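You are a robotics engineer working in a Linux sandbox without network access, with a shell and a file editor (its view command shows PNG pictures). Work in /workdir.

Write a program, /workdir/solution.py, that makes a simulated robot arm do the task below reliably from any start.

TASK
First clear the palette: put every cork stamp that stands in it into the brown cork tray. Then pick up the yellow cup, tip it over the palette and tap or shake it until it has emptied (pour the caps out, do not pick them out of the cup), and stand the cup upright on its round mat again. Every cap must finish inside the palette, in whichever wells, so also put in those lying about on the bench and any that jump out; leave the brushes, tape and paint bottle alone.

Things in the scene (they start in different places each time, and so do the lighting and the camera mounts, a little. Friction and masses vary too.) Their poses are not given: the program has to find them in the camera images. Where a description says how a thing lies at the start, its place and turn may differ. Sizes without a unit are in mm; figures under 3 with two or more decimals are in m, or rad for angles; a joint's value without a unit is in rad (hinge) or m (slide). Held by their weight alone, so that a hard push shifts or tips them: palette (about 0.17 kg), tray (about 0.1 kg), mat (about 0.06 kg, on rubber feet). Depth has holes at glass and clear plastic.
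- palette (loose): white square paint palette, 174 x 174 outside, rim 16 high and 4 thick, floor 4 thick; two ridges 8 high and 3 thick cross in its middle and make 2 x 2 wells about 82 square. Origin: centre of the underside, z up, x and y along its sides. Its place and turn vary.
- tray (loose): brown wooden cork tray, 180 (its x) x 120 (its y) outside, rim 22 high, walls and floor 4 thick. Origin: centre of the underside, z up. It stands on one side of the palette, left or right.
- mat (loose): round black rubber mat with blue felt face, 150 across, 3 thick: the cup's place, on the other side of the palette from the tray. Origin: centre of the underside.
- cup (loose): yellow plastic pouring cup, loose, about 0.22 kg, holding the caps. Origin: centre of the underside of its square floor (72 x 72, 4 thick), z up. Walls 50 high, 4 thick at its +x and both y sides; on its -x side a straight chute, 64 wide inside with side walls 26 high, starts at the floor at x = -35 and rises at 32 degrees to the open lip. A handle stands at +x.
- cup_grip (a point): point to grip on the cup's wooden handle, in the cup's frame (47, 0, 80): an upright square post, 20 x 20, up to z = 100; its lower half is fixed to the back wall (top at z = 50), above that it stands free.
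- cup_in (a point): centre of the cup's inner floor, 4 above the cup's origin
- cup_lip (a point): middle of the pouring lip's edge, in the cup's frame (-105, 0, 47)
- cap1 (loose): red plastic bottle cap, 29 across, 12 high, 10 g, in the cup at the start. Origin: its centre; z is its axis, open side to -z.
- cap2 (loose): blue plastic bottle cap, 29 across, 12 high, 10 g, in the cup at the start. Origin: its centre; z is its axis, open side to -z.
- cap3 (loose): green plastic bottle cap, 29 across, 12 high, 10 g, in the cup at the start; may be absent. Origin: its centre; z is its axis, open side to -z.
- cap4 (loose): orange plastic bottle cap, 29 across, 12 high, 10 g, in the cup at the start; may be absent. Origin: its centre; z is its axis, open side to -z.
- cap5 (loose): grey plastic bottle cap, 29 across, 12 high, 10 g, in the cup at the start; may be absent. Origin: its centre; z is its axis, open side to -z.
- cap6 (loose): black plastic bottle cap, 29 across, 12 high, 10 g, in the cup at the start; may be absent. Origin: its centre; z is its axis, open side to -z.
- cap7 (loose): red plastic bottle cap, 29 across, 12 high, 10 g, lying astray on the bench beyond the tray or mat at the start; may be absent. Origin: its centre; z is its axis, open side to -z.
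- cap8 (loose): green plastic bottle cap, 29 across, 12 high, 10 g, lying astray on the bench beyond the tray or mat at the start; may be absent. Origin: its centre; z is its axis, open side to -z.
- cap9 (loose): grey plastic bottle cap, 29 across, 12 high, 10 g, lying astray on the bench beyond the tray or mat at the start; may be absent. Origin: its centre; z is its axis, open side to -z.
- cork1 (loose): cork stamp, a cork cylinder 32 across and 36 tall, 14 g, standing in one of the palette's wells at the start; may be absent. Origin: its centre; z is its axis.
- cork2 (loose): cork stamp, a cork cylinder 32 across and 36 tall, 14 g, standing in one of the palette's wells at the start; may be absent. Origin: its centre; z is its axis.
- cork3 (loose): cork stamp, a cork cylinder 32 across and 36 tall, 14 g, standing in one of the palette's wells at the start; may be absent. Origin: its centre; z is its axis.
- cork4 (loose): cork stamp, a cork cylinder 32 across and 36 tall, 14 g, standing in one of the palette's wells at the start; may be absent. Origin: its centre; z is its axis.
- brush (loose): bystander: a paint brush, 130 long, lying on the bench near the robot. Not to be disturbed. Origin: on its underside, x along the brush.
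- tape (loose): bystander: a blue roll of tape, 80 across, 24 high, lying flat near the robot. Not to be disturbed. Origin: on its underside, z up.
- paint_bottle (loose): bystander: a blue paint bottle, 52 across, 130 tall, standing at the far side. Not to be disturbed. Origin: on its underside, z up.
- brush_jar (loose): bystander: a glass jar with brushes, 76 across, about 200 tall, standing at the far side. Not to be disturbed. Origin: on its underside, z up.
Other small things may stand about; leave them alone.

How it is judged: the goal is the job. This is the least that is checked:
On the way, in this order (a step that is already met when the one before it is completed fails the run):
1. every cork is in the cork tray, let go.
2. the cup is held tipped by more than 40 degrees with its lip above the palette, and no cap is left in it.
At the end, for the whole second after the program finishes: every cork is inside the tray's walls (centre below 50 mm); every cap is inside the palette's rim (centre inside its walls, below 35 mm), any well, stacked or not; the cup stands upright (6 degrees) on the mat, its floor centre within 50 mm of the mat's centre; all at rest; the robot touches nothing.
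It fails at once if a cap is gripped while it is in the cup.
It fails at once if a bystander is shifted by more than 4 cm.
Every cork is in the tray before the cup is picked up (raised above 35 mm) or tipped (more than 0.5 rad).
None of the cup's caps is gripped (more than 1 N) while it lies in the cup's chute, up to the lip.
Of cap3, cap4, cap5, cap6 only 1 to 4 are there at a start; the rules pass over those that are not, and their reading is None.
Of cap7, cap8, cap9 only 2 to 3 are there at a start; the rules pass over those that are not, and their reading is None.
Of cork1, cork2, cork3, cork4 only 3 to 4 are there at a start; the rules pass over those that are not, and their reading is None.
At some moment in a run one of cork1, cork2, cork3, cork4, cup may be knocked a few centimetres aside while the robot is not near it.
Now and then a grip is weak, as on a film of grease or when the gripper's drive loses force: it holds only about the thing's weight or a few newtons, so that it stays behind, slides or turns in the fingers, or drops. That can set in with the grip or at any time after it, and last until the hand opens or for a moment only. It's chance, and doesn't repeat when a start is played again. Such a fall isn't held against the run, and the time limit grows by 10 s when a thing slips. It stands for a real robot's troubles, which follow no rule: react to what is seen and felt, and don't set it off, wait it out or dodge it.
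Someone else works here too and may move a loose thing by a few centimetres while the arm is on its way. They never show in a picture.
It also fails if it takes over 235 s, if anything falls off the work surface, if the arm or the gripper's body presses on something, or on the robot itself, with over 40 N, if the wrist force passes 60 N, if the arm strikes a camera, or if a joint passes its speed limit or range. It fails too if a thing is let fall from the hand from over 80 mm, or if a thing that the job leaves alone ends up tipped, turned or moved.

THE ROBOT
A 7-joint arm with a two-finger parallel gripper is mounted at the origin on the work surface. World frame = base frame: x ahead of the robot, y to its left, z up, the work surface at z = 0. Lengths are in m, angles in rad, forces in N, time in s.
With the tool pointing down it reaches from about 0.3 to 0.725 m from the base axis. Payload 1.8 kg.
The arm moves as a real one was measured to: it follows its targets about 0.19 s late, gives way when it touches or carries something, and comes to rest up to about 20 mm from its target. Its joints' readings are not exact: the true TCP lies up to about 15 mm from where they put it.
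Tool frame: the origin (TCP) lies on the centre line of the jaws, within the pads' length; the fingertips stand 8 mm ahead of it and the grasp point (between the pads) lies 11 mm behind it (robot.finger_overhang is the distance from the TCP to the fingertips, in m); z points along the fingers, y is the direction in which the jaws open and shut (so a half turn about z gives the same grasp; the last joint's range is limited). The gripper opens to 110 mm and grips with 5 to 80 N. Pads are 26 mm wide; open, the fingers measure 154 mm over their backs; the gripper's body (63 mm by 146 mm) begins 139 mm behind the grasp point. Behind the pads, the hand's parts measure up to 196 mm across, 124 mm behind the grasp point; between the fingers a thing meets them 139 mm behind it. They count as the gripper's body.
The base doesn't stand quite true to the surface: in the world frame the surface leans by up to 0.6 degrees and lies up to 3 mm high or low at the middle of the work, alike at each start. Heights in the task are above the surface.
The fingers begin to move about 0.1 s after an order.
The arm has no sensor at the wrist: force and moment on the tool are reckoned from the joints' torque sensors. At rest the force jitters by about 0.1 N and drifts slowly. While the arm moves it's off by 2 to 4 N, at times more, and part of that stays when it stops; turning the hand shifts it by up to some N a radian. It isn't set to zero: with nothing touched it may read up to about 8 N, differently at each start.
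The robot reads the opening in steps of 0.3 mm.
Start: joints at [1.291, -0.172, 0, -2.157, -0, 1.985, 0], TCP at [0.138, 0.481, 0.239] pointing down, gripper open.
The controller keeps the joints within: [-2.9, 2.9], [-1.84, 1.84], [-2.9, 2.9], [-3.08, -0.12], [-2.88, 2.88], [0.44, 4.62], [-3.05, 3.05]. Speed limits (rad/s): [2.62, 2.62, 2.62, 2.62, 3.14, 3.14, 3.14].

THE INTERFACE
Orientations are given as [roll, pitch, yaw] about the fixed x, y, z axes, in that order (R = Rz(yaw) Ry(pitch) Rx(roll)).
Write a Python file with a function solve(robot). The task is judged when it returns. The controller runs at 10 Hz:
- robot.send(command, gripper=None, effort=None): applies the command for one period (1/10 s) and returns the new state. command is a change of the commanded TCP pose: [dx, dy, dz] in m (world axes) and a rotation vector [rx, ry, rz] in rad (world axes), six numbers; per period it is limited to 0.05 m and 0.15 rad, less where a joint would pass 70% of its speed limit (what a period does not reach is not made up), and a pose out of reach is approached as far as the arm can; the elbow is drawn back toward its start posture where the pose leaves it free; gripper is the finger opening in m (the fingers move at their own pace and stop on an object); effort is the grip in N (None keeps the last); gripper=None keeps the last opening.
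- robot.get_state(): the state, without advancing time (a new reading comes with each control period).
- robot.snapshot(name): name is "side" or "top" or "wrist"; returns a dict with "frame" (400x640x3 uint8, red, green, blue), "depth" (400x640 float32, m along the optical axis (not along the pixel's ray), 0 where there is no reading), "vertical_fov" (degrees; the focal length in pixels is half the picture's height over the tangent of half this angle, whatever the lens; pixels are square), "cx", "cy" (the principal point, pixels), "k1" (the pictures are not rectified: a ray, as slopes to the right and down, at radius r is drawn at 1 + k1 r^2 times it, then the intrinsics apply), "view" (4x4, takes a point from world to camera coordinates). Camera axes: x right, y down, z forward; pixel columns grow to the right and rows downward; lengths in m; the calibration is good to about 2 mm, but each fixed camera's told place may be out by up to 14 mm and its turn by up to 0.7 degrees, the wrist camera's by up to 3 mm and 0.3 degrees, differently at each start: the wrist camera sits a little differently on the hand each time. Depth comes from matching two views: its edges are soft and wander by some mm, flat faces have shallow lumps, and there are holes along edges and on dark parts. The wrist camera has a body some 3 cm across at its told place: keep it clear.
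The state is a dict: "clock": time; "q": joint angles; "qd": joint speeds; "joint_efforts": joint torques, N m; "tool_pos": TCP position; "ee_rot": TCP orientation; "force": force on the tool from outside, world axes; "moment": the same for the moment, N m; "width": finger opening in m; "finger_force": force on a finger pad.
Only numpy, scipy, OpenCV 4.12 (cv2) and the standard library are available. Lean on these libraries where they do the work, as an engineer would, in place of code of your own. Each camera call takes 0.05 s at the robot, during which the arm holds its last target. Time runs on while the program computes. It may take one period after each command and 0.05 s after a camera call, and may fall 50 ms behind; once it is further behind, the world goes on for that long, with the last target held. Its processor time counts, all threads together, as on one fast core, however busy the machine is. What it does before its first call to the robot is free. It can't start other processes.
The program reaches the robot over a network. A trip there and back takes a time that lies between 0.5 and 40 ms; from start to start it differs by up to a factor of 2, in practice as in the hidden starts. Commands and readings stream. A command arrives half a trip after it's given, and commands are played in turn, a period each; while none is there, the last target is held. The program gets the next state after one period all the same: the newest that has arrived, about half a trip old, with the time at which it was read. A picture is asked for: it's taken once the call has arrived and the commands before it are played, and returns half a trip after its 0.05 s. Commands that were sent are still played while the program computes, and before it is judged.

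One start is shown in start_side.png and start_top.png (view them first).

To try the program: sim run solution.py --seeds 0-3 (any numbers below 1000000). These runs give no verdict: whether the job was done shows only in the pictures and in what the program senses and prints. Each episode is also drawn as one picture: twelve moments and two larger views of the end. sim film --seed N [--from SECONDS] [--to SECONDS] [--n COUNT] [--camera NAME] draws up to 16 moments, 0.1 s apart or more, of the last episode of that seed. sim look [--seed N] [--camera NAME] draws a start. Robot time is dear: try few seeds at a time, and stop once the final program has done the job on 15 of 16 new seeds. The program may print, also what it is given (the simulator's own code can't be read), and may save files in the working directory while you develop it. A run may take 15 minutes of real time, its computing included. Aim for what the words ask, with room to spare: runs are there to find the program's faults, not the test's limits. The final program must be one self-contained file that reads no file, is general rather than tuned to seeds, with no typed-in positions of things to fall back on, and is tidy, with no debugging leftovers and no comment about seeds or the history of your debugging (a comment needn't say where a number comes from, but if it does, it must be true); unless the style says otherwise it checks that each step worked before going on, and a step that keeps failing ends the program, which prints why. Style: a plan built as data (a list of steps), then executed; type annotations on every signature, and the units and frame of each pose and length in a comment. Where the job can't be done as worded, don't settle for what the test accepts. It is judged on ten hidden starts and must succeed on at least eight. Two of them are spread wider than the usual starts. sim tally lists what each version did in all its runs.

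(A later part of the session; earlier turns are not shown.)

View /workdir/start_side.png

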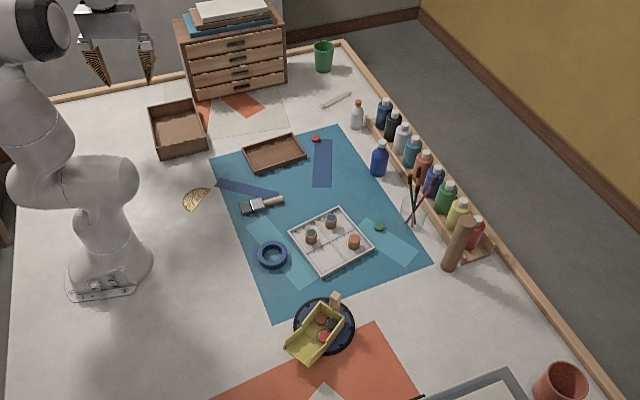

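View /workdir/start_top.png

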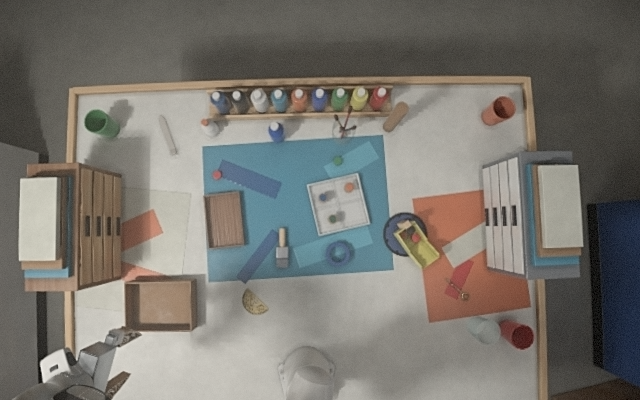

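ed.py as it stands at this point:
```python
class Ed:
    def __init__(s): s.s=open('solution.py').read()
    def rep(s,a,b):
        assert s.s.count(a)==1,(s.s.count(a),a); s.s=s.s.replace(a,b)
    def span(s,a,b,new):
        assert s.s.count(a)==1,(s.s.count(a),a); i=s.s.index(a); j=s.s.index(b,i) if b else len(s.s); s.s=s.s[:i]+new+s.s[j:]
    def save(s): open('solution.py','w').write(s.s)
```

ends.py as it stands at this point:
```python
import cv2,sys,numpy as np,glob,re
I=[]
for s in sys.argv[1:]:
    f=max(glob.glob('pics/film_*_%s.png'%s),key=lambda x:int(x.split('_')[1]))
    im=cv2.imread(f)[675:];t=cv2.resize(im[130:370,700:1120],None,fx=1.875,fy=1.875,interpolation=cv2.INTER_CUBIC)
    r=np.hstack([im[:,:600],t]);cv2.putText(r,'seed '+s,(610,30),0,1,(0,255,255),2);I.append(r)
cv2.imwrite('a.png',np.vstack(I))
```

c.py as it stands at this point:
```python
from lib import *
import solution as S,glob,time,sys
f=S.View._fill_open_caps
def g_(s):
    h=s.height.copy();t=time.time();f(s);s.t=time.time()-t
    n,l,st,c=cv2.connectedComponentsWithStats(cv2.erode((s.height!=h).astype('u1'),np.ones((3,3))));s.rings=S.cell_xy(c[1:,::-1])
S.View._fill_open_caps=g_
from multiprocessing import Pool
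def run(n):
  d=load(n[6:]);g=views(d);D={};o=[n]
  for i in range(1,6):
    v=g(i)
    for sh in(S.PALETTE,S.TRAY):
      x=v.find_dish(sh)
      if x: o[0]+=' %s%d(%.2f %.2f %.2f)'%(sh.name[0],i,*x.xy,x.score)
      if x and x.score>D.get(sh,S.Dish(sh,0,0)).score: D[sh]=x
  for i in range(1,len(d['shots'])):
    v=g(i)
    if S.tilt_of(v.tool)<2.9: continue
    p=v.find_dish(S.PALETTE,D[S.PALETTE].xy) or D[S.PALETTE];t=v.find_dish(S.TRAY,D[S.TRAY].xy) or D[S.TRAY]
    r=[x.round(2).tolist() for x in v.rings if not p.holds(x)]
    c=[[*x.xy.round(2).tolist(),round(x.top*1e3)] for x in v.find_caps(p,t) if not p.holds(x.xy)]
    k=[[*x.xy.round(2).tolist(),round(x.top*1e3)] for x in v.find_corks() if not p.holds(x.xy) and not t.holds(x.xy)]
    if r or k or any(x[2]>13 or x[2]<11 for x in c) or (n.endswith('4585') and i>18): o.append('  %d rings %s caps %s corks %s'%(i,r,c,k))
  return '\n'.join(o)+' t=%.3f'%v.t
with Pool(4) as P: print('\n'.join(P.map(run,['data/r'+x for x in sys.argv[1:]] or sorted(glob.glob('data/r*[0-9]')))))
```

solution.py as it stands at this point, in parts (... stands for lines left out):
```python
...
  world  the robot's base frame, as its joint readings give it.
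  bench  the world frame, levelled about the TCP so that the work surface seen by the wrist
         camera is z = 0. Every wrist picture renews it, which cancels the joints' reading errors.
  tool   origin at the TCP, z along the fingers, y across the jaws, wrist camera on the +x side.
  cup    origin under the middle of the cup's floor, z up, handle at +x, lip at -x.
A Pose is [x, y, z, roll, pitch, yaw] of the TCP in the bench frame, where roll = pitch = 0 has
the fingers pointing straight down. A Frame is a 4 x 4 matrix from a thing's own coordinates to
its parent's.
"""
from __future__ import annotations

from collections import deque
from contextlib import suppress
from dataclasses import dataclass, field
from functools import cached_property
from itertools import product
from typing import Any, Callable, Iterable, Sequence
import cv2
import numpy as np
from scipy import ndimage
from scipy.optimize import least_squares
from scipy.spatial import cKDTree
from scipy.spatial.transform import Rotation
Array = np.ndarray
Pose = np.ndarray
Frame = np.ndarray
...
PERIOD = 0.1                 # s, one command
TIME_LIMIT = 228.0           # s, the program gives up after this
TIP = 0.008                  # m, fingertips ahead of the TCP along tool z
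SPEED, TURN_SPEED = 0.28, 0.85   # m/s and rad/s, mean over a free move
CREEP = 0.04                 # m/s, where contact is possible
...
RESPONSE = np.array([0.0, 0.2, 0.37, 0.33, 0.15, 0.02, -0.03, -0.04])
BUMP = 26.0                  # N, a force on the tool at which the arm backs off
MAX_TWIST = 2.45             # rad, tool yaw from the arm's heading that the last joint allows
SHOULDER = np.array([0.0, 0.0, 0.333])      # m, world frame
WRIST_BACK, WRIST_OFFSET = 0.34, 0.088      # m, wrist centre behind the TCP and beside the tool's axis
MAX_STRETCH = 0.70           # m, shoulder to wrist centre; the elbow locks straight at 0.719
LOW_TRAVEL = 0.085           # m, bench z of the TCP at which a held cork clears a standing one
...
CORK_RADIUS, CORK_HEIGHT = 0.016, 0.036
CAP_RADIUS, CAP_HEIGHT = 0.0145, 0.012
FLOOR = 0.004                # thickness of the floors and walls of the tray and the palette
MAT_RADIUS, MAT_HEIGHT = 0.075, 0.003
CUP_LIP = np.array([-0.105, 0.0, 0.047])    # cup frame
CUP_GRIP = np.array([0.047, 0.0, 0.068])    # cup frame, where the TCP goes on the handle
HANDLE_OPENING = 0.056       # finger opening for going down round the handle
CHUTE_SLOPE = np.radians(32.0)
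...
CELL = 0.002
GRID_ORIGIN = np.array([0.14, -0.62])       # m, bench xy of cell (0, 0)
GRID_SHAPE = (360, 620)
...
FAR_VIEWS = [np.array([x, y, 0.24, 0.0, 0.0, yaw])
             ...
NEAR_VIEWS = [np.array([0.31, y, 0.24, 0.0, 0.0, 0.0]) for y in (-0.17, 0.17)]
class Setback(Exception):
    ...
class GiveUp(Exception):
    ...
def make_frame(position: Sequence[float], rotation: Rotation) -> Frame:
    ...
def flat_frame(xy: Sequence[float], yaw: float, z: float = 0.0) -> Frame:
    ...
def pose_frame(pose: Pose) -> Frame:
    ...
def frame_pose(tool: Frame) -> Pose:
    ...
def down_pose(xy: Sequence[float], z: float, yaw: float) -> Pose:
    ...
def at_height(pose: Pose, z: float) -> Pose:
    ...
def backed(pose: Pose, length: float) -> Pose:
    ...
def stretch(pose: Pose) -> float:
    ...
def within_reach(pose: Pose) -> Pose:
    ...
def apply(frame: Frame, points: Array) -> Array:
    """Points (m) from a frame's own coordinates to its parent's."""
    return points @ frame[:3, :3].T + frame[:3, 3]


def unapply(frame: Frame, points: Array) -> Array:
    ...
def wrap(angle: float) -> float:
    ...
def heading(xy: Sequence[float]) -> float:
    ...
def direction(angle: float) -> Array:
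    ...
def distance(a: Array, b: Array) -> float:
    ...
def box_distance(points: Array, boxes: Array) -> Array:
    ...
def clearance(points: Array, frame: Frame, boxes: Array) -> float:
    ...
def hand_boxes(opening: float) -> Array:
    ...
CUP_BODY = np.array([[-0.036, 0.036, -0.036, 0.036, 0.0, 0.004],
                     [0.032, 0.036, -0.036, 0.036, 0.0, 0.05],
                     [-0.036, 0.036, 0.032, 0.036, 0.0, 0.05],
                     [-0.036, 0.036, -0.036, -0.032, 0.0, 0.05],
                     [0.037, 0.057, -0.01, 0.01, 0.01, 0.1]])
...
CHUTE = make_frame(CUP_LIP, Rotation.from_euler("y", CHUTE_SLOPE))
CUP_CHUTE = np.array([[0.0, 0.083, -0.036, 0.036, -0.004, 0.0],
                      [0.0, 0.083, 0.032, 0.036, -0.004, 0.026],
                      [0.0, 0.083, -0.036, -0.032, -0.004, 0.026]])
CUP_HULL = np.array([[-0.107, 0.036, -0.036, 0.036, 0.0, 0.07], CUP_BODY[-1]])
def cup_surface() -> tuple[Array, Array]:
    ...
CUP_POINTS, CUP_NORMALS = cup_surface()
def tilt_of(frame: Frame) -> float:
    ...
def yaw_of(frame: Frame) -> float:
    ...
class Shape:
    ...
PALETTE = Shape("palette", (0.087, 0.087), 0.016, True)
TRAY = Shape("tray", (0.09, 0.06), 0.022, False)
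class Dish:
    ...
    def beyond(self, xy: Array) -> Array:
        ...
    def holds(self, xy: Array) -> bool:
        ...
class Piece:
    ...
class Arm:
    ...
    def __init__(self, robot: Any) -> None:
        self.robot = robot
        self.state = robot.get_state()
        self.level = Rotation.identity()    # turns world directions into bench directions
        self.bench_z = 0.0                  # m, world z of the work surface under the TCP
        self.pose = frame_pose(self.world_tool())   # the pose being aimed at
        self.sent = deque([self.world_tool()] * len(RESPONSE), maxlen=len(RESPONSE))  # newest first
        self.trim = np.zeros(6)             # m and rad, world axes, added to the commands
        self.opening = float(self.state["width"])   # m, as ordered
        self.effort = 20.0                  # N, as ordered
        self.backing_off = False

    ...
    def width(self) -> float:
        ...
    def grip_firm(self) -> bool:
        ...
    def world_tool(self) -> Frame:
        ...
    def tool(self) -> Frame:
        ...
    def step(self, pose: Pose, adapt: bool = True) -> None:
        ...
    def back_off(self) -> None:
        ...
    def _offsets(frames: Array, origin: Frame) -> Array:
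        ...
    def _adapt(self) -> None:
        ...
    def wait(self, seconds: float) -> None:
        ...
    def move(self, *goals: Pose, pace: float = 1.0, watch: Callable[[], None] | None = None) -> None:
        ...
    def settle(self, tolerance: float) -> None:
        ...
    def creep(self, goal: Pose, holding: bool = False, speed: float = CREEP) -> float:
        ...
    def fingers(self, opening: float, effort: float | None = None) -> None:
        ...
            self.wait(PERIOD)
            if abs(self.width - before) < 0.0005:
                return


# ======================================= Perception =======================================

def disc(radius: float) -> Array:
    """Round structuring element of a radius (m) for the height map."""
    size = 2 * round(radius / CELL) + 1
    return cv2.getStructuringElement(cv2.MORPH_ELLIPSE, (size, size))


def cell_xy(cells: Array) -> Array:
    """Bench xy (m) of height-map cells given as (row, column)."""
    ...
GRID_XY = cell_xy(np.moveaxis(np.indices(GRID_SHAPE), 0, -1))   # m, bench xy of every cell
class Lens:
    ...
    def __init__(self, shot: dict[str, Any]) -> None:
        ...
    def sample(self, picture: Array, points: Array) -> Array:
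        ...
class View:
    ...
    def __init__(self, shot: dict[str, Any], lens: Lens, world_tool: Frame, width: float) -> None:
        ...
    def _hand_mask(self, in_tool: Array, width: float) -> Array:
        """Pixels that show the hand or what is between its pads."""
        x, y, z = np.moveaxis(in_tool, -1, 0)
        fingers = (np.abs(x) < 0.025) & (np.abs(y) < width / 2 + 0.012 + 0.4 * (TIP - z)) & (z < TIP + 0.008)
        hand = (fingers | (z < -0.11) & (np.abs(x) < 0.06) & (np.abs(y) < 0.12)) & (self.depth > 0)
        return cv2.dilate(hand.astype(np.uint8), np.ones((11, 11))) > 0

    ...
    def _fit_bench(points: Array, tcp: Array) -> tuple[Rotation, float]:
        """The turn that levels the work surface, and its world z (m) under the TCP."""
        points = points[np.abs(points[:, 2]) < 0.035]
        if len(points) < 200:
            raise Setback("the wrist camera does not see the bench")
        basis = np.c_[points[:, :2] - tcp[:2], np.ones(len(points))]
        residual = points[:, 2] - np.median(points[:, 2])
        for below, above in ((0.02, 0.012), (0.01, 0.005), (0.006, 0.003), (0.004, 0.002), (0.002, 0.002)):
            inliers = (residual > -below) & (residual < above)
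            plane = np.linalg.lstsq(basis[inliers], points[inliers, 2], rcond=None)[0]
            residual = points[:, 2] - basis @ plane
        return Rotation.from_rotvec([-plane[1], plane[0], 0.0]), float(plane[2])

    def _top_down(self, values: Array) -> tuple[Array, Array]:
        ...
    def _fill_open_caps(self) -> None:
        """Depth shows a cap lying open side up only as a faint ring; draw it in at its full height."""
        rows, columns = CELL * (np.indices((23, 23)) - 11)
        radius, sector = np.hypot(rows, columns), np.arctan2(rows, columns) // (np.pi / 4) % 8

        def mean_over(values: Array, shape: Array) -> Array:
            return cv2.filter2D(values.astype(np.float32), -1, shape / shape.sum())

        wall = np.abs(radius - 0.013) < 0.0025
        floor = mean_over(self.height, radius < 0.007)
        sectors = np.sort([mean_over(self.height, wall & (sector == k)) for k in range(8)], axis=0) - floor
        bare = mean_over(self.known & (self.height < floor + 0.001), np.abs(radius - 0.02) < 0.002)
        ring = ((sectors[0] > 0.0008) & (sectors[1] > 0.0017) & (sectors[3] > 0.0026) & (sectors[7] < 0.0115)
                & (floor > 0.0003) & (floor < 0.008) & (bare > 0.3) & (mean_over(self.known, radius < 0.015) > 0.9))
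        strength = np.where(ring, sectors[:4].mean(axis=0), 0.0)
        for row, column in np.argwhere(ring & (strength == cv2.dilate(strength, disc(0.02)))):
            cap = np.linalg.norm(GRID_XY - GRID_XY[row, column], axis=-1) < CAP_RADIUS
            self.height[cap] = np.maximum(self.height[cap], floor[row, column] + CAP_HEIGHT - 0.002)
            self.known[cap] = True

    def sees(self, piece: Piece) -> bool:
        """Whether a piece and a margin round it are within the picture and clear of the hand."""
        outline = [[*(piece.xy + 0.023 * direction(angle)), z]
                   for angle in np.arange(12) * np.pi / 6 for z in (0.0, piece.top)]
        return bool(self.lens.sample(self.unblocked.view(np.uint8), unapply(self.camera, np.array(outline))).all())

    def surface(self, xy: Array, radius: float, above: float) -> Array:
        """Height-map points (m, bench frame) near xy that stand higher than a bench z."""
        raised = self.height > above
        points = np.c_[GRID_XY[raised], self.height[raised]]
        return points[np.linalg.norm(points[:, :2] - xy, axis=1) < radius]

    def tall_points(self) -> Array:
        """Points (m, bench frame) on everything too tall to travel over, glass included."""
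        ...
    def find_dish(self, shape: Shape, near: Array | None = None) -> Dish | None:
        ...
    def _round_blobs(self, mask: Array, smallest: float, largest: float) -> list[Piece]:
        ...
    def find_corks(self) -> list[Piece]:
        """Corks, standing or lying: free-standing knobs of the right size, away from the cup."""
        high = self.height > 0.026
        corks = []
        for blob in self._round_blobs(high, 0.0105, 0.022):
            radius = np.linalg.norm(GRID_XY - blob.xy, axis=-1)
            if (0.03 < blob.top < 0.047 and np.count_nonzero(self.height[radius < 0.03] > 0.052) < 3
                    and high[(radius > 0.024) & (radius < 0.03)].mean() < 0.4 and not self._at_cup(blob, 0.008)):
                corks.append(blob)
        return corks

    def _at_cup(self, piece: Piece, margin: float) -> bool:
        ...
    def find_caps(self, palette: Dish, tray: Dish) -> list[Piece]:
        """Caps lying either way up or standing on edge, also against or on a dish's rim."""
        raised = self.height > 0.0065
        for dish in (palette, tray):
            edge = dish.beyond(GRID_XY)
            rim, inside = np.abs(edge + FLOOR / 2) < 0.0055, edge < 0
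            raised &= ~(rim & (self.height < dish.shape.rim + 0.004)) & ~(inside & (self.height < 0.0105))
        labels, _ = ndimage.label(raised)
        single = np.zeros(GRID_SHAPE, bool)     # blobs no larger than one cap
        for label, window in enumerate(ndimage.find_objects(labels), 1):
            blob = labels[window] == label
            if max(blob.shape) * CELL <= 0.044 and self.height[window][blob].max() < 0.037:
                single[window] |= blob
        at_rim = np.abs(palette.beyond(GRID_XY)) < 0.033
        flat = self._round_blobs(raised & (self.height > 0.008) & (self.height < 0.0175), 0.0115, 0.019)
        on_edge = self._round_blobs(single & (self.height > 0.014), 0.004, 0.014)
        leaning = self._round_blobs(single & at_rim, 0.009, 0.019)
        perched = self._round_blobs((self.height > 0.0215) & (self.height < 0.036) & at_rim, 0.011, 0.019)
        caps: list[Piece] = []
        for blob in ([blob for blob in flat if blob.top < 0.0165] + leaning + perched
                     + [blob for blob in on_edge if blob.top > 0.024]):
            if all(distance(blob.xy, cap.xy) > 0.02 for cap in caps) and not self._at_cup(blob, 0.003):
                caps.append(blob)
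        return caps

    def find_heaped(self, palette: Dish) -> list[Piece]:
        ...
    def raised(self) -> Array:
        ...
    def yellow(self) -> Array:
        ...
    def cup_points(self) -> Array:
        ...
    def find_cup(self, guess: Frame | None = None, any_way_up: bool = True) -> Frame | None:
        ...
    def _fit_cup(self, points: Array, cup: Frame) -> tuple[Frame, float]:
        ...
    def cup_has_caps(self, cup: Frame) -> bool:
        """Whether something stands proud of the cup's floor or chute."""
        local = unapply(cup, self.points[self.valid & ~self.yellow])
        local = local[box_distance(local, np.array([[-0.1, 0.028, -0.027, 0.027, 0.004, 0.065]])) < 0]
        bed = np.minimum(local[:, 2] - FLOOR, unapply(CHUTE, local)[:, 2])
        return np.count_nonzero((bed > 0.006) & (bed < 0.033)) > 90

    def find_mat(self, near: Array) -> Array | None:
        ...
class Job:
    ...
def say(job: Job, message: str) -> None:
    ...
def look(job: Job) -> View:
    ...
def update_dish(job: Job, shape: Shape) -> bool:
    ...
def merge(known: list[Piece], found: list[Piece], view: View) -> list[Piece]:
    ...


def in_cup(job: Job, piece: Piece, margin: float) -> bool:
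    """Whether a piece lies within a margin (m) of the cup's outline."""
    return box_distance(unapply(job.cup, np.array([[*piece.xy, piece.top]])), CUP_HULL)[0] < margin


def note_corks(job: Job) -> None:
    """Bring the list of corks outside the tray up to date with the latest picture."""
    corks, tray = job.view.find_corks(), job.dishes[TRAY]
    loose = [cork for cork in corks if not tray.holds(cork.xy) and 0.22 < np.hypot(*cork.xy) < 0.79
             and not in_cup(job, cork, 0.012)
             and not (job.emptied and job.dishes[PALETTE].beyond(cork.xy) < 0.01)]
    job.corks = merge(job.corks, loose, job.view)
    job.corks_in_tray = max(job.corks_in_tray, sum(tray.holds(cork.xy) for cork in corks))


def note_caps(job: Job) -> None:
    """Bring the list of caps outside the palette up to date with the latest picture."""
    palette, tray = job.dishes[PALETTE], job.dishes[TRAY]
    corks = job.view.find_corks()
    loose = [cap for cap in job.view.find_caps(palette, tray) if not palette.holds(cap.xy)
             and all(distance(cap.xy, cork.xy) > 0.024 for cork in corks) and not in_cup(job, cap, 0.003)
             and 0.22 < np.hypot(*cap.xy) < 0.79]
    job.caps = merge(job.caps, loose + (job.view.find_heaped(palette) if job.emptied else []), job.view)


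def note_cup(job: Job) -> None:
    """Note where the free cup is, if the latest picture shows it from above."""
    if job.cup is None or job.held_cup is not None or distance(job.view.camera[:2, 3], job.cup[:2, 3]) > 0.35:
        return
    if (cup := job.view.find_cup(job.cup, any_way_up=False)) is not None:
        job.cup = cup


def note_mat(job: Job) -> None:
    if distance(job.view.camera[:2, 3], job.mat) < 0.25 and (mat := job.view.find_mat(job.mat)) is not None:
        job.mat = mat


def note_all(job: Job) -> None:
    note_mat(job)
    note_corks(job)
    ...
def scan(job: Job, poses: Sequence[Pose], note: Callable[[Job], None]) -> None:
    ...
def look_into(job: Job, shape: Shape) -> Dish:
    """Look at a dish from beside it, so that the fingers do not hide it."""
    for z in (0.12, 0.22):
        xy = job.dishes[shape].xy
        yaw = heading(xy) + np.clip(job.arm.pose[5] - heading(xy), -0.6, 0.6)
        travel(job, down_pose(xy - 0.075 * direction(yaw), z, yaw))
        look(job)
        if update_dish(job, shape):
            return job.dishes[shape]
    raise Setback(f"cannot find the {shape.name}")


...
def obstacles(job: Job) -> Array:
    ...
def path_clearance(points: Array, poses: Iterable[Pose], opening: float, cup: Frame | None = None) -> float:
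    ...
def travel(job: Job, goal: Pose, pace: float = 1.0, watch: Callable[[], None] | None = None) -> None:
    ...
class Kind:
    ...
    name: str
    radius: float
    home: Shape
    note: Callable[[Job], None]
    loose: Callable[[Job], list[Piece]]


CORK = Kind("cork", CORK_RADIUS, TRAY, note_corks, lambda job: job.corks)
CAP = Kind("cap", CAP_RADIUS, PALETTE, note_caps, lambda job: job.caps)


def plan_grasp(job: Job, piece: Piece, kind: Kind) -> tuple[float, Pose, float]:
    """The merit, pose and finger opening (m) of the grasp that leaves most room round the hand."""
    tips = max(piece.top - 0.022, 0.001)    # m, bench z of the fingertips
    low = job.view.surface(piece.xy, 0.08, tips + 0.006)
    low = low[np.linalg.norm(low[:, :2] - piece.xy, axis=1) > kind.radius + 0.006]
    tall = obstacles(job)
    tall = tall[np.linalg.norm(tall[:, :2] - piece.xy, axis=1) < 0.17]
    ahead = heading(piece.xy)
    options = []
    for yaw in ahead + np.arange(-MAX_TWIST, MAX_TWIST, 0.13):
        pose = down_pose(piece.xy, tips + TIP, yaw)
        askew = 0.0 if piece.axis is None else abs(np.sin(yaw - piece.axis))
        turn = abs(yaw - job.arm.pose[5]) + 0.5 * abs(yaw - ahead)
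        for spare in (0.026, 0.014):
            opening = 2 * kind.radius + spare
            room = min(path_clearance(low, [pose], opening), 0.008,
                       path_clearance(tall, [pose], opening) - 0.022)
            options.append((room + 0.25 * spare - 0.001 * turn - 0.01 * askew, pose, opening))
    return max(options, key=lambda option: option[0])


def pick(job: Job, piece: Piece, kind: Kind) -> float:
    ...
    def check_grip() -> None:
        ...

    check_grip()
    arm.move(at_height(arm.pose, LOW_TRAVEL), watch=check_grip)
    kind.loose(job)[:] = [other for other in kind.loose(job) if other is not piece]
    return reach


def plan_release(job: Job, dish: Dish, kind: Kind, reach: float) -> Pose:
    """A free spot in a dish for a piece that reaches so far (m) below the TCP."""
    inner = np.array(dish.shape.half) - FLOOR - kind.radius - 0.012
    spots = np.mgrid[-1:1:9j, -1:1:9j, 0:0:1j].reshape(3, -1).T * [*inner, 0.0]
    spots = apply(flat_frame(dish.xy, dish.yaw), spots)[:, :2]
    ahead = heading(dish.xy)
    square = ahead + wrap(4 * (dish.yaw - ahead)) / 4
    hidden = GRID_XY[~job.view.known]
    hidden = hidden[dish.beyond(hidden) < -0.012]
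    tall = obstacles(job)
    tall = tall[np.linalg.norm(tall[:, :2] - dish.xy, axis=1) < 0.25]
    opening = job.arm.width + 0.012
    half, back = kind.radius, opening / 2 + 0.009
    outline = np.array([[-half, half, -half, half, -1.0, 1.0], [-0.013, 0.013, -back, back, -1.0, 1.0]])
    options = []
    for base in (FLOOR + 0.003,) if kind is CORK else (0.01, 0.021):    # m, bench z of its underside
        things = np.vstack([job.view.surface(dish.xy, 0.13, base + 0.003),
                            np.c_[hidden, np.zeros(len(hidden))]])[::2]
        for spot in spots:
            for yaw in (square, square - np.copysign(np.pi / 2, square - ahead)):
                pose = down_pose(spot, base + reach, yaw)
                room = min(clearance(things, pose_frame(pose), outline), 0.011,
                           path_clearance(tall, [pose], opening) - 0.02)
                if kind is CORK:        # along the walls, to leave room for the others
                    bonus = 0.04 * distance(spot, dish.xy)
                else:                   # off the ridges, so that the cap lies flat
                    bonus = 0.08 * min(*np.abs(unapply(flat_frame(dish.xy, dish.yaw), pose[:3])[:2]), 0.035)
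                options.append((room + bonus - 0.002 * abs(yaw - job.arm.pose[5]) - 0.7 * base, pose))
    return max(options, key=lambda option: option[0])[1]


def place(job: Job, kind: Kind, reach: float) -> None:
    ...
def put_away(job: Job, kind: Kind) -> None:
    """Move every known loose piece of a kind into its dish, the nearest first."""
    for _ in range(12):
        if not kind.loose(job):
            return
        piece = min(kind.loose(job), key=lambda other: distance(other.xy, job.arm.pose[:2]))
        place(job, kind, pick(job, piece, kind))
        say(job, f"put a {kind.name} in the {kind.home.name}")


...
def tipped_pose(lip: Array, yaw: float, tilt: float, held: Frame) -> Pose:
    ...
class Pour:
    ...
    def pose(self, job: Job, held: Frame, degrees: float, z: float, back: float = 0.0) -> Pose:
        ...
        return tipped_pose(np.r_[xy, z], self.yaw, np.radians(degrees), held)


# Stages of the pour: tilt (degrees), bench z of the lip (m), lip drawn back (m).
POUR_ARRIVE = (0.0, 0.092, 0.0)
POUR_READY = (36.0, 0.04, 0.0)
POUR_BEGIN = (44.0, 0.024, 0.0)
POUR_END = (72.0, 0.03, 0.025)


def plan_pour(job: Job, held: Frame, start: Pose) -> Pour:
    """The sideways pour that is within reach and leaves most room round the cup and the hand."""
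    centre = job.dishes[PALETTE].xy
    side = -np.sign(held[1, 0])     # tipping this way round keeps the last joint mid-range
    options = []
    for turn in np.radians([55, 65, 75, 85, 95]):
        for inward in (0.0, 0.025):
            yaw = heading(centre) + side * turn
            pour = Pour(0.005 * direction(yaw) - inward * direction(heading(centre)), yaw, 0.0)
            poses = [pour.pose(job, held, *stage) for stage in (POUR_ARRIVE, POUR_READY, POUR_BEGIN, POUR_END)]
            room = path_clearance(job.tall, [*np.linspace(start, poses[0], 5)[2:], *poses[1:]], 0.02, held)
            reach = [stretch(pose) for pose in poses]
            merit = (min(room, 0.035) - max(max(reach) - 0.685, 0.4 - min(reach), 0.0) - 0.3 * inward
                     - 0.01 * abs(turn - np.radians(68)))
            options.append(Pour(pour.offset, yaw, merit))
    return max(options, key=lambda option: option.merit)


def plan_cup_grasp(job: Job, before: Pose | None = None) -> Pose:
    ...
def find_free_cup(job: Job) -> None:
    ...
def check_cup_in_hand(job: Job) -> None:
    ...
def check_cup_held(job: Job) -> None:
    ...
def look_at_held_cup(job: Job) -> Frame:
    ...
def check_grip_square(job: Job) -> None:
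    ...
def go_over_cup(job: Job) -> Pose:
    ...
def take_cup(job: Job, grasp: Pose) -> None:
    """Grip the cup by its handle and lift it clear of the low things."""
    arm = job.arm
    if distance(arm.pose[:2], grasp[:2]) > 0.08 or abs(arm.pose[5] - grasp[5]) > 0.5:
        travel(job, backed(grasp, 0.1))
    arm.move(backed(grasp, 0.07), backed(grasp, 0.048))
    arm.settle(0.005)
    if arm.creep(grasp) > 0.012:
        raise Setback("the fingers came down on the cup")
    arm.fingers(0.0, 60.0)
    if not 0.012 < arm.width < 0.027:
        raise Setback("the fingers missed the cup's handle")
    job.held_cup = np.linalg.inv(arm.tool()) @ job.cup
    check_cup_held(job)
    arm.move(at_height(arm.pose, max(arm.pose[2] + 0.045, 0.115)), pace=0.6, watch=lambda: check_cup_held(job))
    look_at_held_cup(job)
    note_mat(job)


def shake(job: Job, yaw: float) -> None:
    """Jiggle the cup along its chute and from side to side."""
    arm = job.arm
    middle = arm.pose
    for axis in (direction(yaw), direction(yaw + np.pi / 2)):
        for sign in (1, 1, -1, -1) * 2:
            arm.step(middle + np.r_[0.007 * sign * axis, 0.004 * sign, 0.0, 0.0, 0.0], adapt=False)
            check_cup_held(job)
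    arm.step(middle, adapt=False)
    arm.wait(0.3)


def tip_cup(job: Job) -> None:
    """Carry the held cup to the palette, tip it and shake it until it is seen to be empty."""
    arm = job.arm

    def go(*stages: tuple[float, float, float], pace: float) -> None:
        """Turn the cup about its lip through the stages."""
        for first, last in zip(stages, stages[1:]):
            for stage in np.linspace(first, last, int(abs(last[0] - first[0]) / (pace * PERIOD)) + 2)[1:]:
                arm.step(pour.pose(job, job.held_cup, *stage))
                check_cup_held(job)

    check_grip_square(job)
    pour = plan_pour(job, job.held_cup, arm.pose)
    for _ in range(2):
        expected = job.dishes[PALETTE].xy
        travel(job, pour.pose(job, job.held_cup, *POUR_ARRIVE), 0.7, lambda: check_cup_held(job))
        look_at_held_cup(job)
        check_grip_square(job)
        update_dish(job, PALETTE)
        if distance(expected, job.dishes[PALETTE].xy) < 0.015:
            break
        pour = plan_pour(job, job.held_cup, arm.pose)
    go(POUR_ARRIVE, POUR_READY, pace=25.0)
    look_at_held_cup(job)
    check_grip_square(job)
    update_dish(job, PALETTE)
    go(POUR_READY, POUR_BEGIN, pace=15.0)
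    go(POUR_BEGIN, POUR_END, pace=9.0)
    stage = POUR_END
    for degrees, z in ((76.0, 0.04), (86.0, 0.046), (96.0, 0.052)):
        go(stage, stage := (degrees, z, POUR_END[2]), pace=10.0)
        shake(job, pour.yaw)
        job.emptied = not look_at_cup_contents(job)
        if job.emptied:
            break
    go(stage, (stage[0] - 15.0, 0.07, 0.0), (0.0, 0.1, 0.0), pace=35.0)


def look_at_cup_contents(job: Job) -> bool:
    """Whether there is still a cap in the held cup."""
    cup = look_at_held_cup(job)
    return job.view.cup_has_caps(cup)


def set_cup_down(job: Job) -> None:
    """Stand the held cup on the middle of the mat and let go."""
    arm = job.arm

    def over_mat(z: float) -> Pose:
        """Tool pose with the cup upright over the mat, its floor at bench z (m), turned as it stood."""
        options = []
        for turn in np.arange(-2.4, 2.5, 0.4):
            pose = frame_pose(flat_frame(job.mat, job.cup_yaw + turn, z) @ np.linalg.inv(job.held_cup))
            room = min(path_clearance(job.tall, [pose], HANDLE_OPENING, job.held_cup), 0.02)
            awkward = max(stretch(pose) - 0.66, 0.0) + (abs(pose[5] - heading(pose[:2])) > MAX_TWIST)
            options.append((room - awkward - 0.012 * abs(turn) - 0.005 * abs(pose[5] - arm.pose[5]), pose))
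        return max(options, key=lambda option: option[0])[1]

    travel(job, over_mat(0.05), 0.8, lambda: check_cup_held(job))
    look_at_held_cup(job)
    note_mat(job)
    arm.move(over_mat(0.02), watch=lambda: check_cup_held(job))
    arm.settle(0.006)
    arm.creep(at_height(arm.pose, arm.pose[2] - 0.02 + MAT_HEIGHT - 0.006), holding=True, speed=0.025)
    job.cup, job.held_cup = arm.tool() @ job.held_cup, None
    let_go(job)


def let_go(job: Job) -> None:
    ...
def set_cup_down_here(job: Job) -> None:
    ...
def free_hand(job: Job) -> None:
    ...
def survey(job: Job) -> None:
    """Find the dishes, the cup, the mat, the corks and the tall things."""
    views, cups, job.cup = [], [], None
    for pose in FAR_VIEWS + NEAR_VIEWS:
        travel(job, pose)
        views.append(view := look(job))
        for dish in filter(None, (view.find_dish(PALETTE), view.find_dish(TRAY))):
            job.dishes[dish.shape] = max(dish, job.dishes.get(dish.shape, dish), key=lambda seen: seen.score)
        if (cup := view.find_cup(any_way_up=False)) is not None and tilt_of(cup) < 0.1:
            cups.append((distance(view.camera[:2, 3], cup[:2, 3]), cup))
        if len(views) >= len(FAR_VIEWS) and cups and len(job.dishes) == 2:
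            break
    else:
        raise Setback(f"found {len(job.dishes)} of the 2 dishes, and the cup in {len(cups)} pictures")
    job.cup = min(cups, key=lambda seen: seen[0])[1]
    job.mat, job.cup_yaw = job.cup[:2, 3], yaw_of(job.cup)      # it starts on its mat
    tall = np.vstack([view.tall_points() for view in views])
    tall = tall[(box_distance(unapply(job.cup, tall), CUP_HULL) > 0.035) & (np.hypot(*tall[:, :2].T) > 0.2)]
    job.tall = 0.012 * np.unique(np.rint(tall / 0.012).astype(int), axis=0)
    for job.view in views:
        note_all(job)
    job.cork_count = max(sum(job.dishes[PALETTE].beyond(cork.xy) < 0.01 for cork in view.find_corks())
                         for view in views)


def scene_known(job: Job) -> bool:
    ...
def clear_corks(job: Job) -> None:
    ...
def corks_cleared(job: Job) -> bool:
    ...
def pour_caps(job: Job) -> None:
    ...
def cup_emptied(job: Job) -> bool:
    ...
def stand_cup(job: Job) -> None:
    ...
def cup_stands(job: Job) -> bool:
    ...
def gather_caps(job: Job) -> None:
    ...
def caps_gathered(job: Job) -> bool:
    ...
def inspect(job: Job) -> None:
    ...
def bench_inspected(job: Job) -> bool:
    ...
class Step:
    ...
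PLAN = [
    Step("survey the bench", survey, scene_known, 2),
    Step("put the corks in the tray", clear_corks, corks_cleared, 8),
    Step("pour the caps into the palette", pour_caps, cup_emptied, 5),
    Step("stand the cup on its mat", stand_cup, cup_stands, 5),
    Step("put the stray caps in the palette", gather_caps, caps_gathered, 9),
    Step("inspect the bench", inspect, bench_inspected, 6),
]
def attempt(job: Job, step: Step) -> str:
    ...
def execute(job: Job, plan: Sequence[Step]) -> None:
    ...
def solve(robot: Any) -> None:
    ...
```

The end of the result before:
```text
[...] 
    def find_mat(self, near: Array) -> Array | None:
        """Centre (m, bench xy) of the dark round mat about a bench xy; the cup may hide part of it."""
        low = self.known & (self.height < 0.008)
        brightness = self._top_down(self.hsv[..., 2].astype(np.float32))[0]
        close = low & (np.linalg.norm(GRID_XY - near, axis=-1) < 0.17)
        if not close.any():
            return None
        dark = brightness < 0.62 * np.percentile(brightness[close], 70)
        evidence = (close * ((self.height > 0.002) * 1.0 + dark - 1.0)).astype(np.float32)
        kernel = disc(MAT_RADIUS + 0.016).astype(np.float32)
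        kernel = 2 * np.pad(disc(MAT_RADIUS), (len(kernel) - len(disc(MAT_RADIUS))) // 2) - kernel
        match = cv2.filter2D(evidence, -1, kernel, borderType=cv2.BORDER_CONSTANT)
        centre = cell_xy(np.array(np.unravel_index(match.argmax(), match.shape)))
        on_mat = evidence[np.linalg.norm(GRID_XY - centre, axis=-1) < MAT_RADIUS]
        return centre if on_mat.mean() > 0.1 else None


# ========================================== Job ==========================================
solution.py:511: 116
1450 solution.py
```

```bash
cd /workdir; python3 - <<'E'
from ed import Ed
e=Ed()
e.span("def pick(","def plan_release",'''def forget(job: Job, piece: Piece, kind: Kind) -> None:
    kind.loose(job)[:] = [other for other in kind.loose(job) if other is not piece]


def go_over_piece(job: Job, piece: Piece, kind: Kind) -> Piece:
    """Hover over a piece and find it afresh; of a cluster, returns the one that is easiest to grip."""
    for _ in range(3):
        _, grasp, job.arm.opening = plan_grasp(job, piece, kind)
        travel(job, down_pose(piece.xy - 0.03 * direction(grasp[5]), 0.11, grasp[5]))
        look(job)
        update_dish(job, kind.home)
        kind.note(job)
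        forget(job, piece, kind)
        gaps = [distance(other.xy, piece.xy) for other in kind.loose(job)]     # m
        nearby = [other for other, gap in zip(kind.loose(job), gaps) if gap < min(min(gaps) + 0.04, 0.1)]
        if not nearby:
            raise Setback(f"the {kind.name} is no longer where it was seen")
        expected, piece = piece, max(nearby, key=lambda other: plan_grasp(job, other, kind)[0])
        if distance(expected.xy, piece.xy) < 0.045 and job.view.sees(piece):
            return piece
    raise Setback(f"the {kind.name} is not seen in the same place twice")


def pick(job: Job, piece: Piece, kind: Kind) -> float:
    """Pick up a piece that is in the latest picture; returns how far (m) it reaches below the TCP."""
    arm = job.arm

    def check_grip() -> None:
        if not 0.008 < arm.width < 0.05:
            raise Setback(f"the {kind.name} is not between the fingers")
        if not arm.grip_firm:
            arm.step(at_height(arm.pose, arm.tool()[2, 3] + 0.002), adapt=False)
            arm.creep(at_height(arm.pose, gripped_at), holding=True)
            raise Setback(f"the grip on the {kind.name} went weak")

    _, grasp, arm.opening = plan_grasp(job, piece, kind)
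    arm.move(at_height(grasp, 0.08), at_height(grasp, max(piece.top, PALETTE.rim) + TIP + 0.012))
    arm.settle(0.004)
    on_bench = grasp[2] < TIP + 0.002       # then feel for the surface, since a cap is so low
    arm.creep(at_height(grasp, grasp[2] - 0.004 * on_bench))
    if arm.tool()[2, 3] - TIP > piece.top - 0.005:
        arm.move(at_height(grasp, LOW_TRAVEL))
        raise Setback(f"the fingers came down on something beside the {kind.name}")
    arm.fingers(0.0, PIECE_EFFORT)
    gripped_at = arm.tool()[2, 3]           # m, bench z of the TCP
    check_grip()
    arm.move(at_height(arm.pose, LOW_TRAVEL), watch=check_grip)
    forget(job, piece, kind)
    return gripped_at - max(piece.top - kind.tallest, 0.0)


''')
e.rep("        place(job, kind, pick(job, piece, kind))\n","        reach = pick(job, go_over_piece(job, piece, kind), kind)\n        place(job, kind, reach)\n")
e.rep("    radius: float\n    home","    radius: float\n    tallest: float      # its height when it stands the tallest way up\n    home")
e.rep('CORK_RADIUS, TRAY,','CORK_RADIUS, CORK_HEIGHT, TRAY,');e.rep('CAP_RADIUS, PALETTE,','CAP_RADIUS, 2 * CAP_RADIUS, PALETTE,')
e.rep("arm.fingers(0.0, 60.0)","arm.fingers(0.0, CUP_EFFORT)")
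e.rep("self.effort = 20.0                  # N","self.effort = PIECE_EFFORT          # N")
e.rep("BUMP =","PIECE_EFFORT, CUP_EFFORT = 20.0, 60.0       # N, grip on a cork or cap, and on the cup\nBUMP =")
e.span("    stage = POUR_END\n","def set_cup_down(",'''    for before, stage in zip([POUR_END, *POUR_SHAKES], POUR_SHAKES):
        go(before, stage, pace=10.0)
        shake(job, pour.yaw)
        cup = look_at_held_cup(job)
        job.emptied = not job.view.cup_has_caps(cup)
        if job.emptied:
            break
    go(stage, (stage[0] - 15.0, 0.07, 0.0), POUR_LEAVE, pace=35.0)


''')
e.rep("POUR_END = (72.0, 0.03, 0.025)\n","POUR_END = (72.0, 0.03, 0.025)\nPOUR_SHAKES = [(76.0, 0.04, 0.025), (86.0, 0.046, 0.025), (96.0, 0.052, 0.025)]\nPOUR_LEAVE = (0.0, 0.1, 0.0)\n")
e.rep("through the stages.","through stages of the pour, at a pace in degrees per second.")
e.rep("    for job.view in views:\n","    for view in views:\n        job.view = view\n")
e.rep('''                & (floor > 0.0003) & (floor < 0.008) & (bare > 0.3) & (mean_over(self.known, radius < 0.015) > 0.9))''','''                & (floor > 0.0003) & (floor < 0.008) & (bare > 0.3)
                & (mean_over(self.known, radius < 0.015) > 0.9))''')
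e.rep("0.22 < np.hypot(*cork.xy) < 0.79\n             and not in_cup","reachable(cork) and not in_cup")
e.rep("and not in_cup(job, cap, 0.003)\n             and 0.22 < np.hypot(*cap.xy) < 0.79]","\n             and reachable(cap) and not in_cup(job, cap, 0.003)]")
e.rep("for cork in corks) \n","for cork in corks)\n")
e.rep("def note_corks(",'''def reachable(piece: Piece) -> bool:
    """Whether a piece lies at a distance (m) from the base axis at which the fingers get down to it."""
    return 0.22 < np.hypot(*piece.xy) < 0.79


def note_corks(''')
# units and frames on the remaining lengths
e.rep('"""Pixels that show the hand or what is between its pads."""','"""Pixels that show the hand or its grip, given their points (m, tool frame) and the opening (m)."""')
e.rep('its world z (m) under the TCP."""','its world z (m) under the TCP; all in the world frame."""')
e.rep("        rows, columns = CELL * (np.indices((23, 23)) - 11)","        rows, columns = CELL * (np.indices((23, 23)) - 11)      # m, bench x and y from a ring's centre")
e.rep("        wall = np.abs(radius - 0.013)","        # Heights (m): floor is the bench z inside the ring, sectors its wall above that, lowest first.\n        wall = np.abs(radius - 0.013)")
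e.rep('near xy that stand higher than a bench z."""','within a radius (m) of xy and above a bench z (m)."""')
e.rep("        raised = self.height > 0.0065\n","        raised = self.height > 0.0065       # heights here are bench z (m), blob sizes are radii (m)\n")
e.rep("        high = self.height > 0.026\n","        high = self.height > 0.026          # heights here are bench z (m), blob sizes are radii (m)\n")
e.rep('"""Whether something stands proud of the cup\'s floor or chute."""','"""Whether something stands proud of the floor or chute (m, cup frame) of a cup-to-bench frame."""')
e.rep('"""Jiggle the cup along its chute and from side to side."""','"""Jiggle the cup (m, bench frame) along its chute, which runs at yaw (rad), and across it."""')
e.rep("    for z in (0.12, 0.22):","    for z in (0.12, 0.22):      # m, bench z of the TCP")
e.rep("    inner = np.array(dish.shape.half) - FLOOR - kind.radius - 0.012","    inner = np.array(dish.shape.half) - FLOOR - kind.radius - 0.012     # m, half sizes in the dish's axes")
e.rep("    half, back = kind.radius, opening / 2 + 0.009","    half, back = kind.radius, opening / 2 + 0.009       # m, tool frame: the piece and the fingers' backs")
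e.rep("        for spare in (0.026, 0.014):","        for spare in (0.026, 0.014):        # m, opening beyond the piece's width")
e.rep("        for inward in (0.0, 0.025):","        for inward in (0.0, 0.025):         # m, lip moved toward the robot's base")
e.rep("its parent's.\n\"\"\"","its parent's. Unless a comment says otherwise, a position or height is in m in the bench frame.\n\"\"\"")
e.rep("def note_mat(job: Job) -> None:\n","def note_mat(job: Job) -> None:\n    \"\"\"Note where the mat is, if the latest picture shows it from above.\"\"\"\n")
e.save()
E
python3 -c "import solution"; python3 -m pyflakes solution.py 2>/dev/null; sim run solution.py --seeds 100-103; python3 ends.py 100 101 102 103
```

View /workdir/a.png

```text
seed 100: ran (107.21 s, 7.22 s of it while the program computed)
  peaks (forces smoothed over 0.04 s; joint_speed as a share of its limit): {'wrist_N': 5.54, 'joint_speed': 0.39}; upsets: ['cup knocked at 6.8 s']
  printed:
    [  6.2 s] survey the bench: done
    [ 17.2 s] put a cork in the tray
    [ 28.0 s] put a cork in the tray
    [ 38.7 s] put a cork in the tray
    [ 42.4 s] put the corks in the tray: done
    [ 64.8 s] pour the caps into the palette: done
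    [ 71.9 s] stand the cup on its mat: done
    [ 84.3 s] put a cap in the palette
    [ 95.5 s] put a cap in the palette
    [ 95.5 s] put the stray caps in the palette: done
    [105.6 s] inspect the bench: done
    [105.6 s] the job is done
seed 101: ran (137.01 s, 9.64 s of it while the program computed)
  peaks (forces smoothed over 0.04 s; joint_speed as a share of its limit): {'wrist_N': 4.84, 'joint_speed': 0.51}; upsets: ['cork2 knocked at 28.1 s']
  printed:
    [  6.2 s] survey the bench: done
    [ 16.8 s] put a cork in the tray
    [ 27.2 s] put a cork in the tray
    [ 38.0 s] put a cork in the tray
    [ 49.6 s] put a cork in the tray
    [ 52.9 s] put the corks in the tray: done
    [ 74.0 s] pour the caps into the palette: done
    [ 80.8 s] stand the cup on its mat: done
    [ 92.2 s] put a cap in the palette
    [102.5 s] put a cap in the palette
    [102.5 s] put the stray caps in the palette: done
    [112.7 s] inspect the bench: done
    [124.8 s] put a cap in the palette
    [124.8 s] put the stray caps in the palette: done
    [135.4 s] inspect the bench: done
    [135.4 s] the job is done
seed 102: ran (101.77 s, 7.12 s of it while the program computed)
  peaks (forces smoothed over 0.04 s; joint_speed as a share of its limit): {'wrist_N': 6.07, 'joint_speed': 0.59}; upsets: ['tray was moved 26 mm at 7.2 s', 'cork4 knocked at 18.3 s']
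  printed:
    [  6.2 s] survey the bench: done
    [ 17.4 s] put a cork in the tray
    [ 27.7 s] put a cork in the tray
    [ 38.7 s] put a cork in the tray
    [ 42.1 s] put the corks in the tray: done
    [ 61.9 s] pour the caps into the palette: done
    [ 68.4 s] stand the cup on its mat: done
    [ 79.0 s] put a cap in the palette
    [ 90.3 s] put a cap in the palette
    [ 90.3 s] put the stray caps in the palette: done
    [100.1 s] inspect the bench: done
    [100.1 s] the job is done
seed 103: ran (133.19 s, 8.22 s of it while the program computed)
  peaks (forces smoothed over 0.04 s; joint_speed as a share of its limit): {'wrist_N': 5.22, 'joint_speed': 0.47}; upsets: ['tray was moved 18 mm at 1.2 s', 'cork4 knocked at 19.6 s']
  printed:
    [  6.2 s] survey the bench: done
    [ 17.3 s] put a cork in the tray
    [ 28.2 s] put a cork in the tray
    [ 39.0 s] put a cork in the tray
    [ 52.1 s] put a cork in the tray
    [ 55.4 s] put the corks in the tray: done
    [ 77.3 s] pour the caps into the palette: done
    [ 83.6 s] stand the cup on its mat: done
    [ 96.3 s] put a cap in the palette
    [106.8 s] put a cap in the palette
    [121.3 s] put a cap in the palette
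    [121.3 s] put the stray caps in the palette: done
    [131.6 s] inspect the bench: done
    [131.6 s] the job is done
seed 100 drawn, picture: /workdir/pics/film_29_100.png
seed 101 drawn, picture: /workdir/pics/film_29_101.png
seed 102 drawn, picture: /workdir/pics/film_29_102.png
seed 103 drawn, picture: /workdir/pics/film_29_103.png
4 run
```

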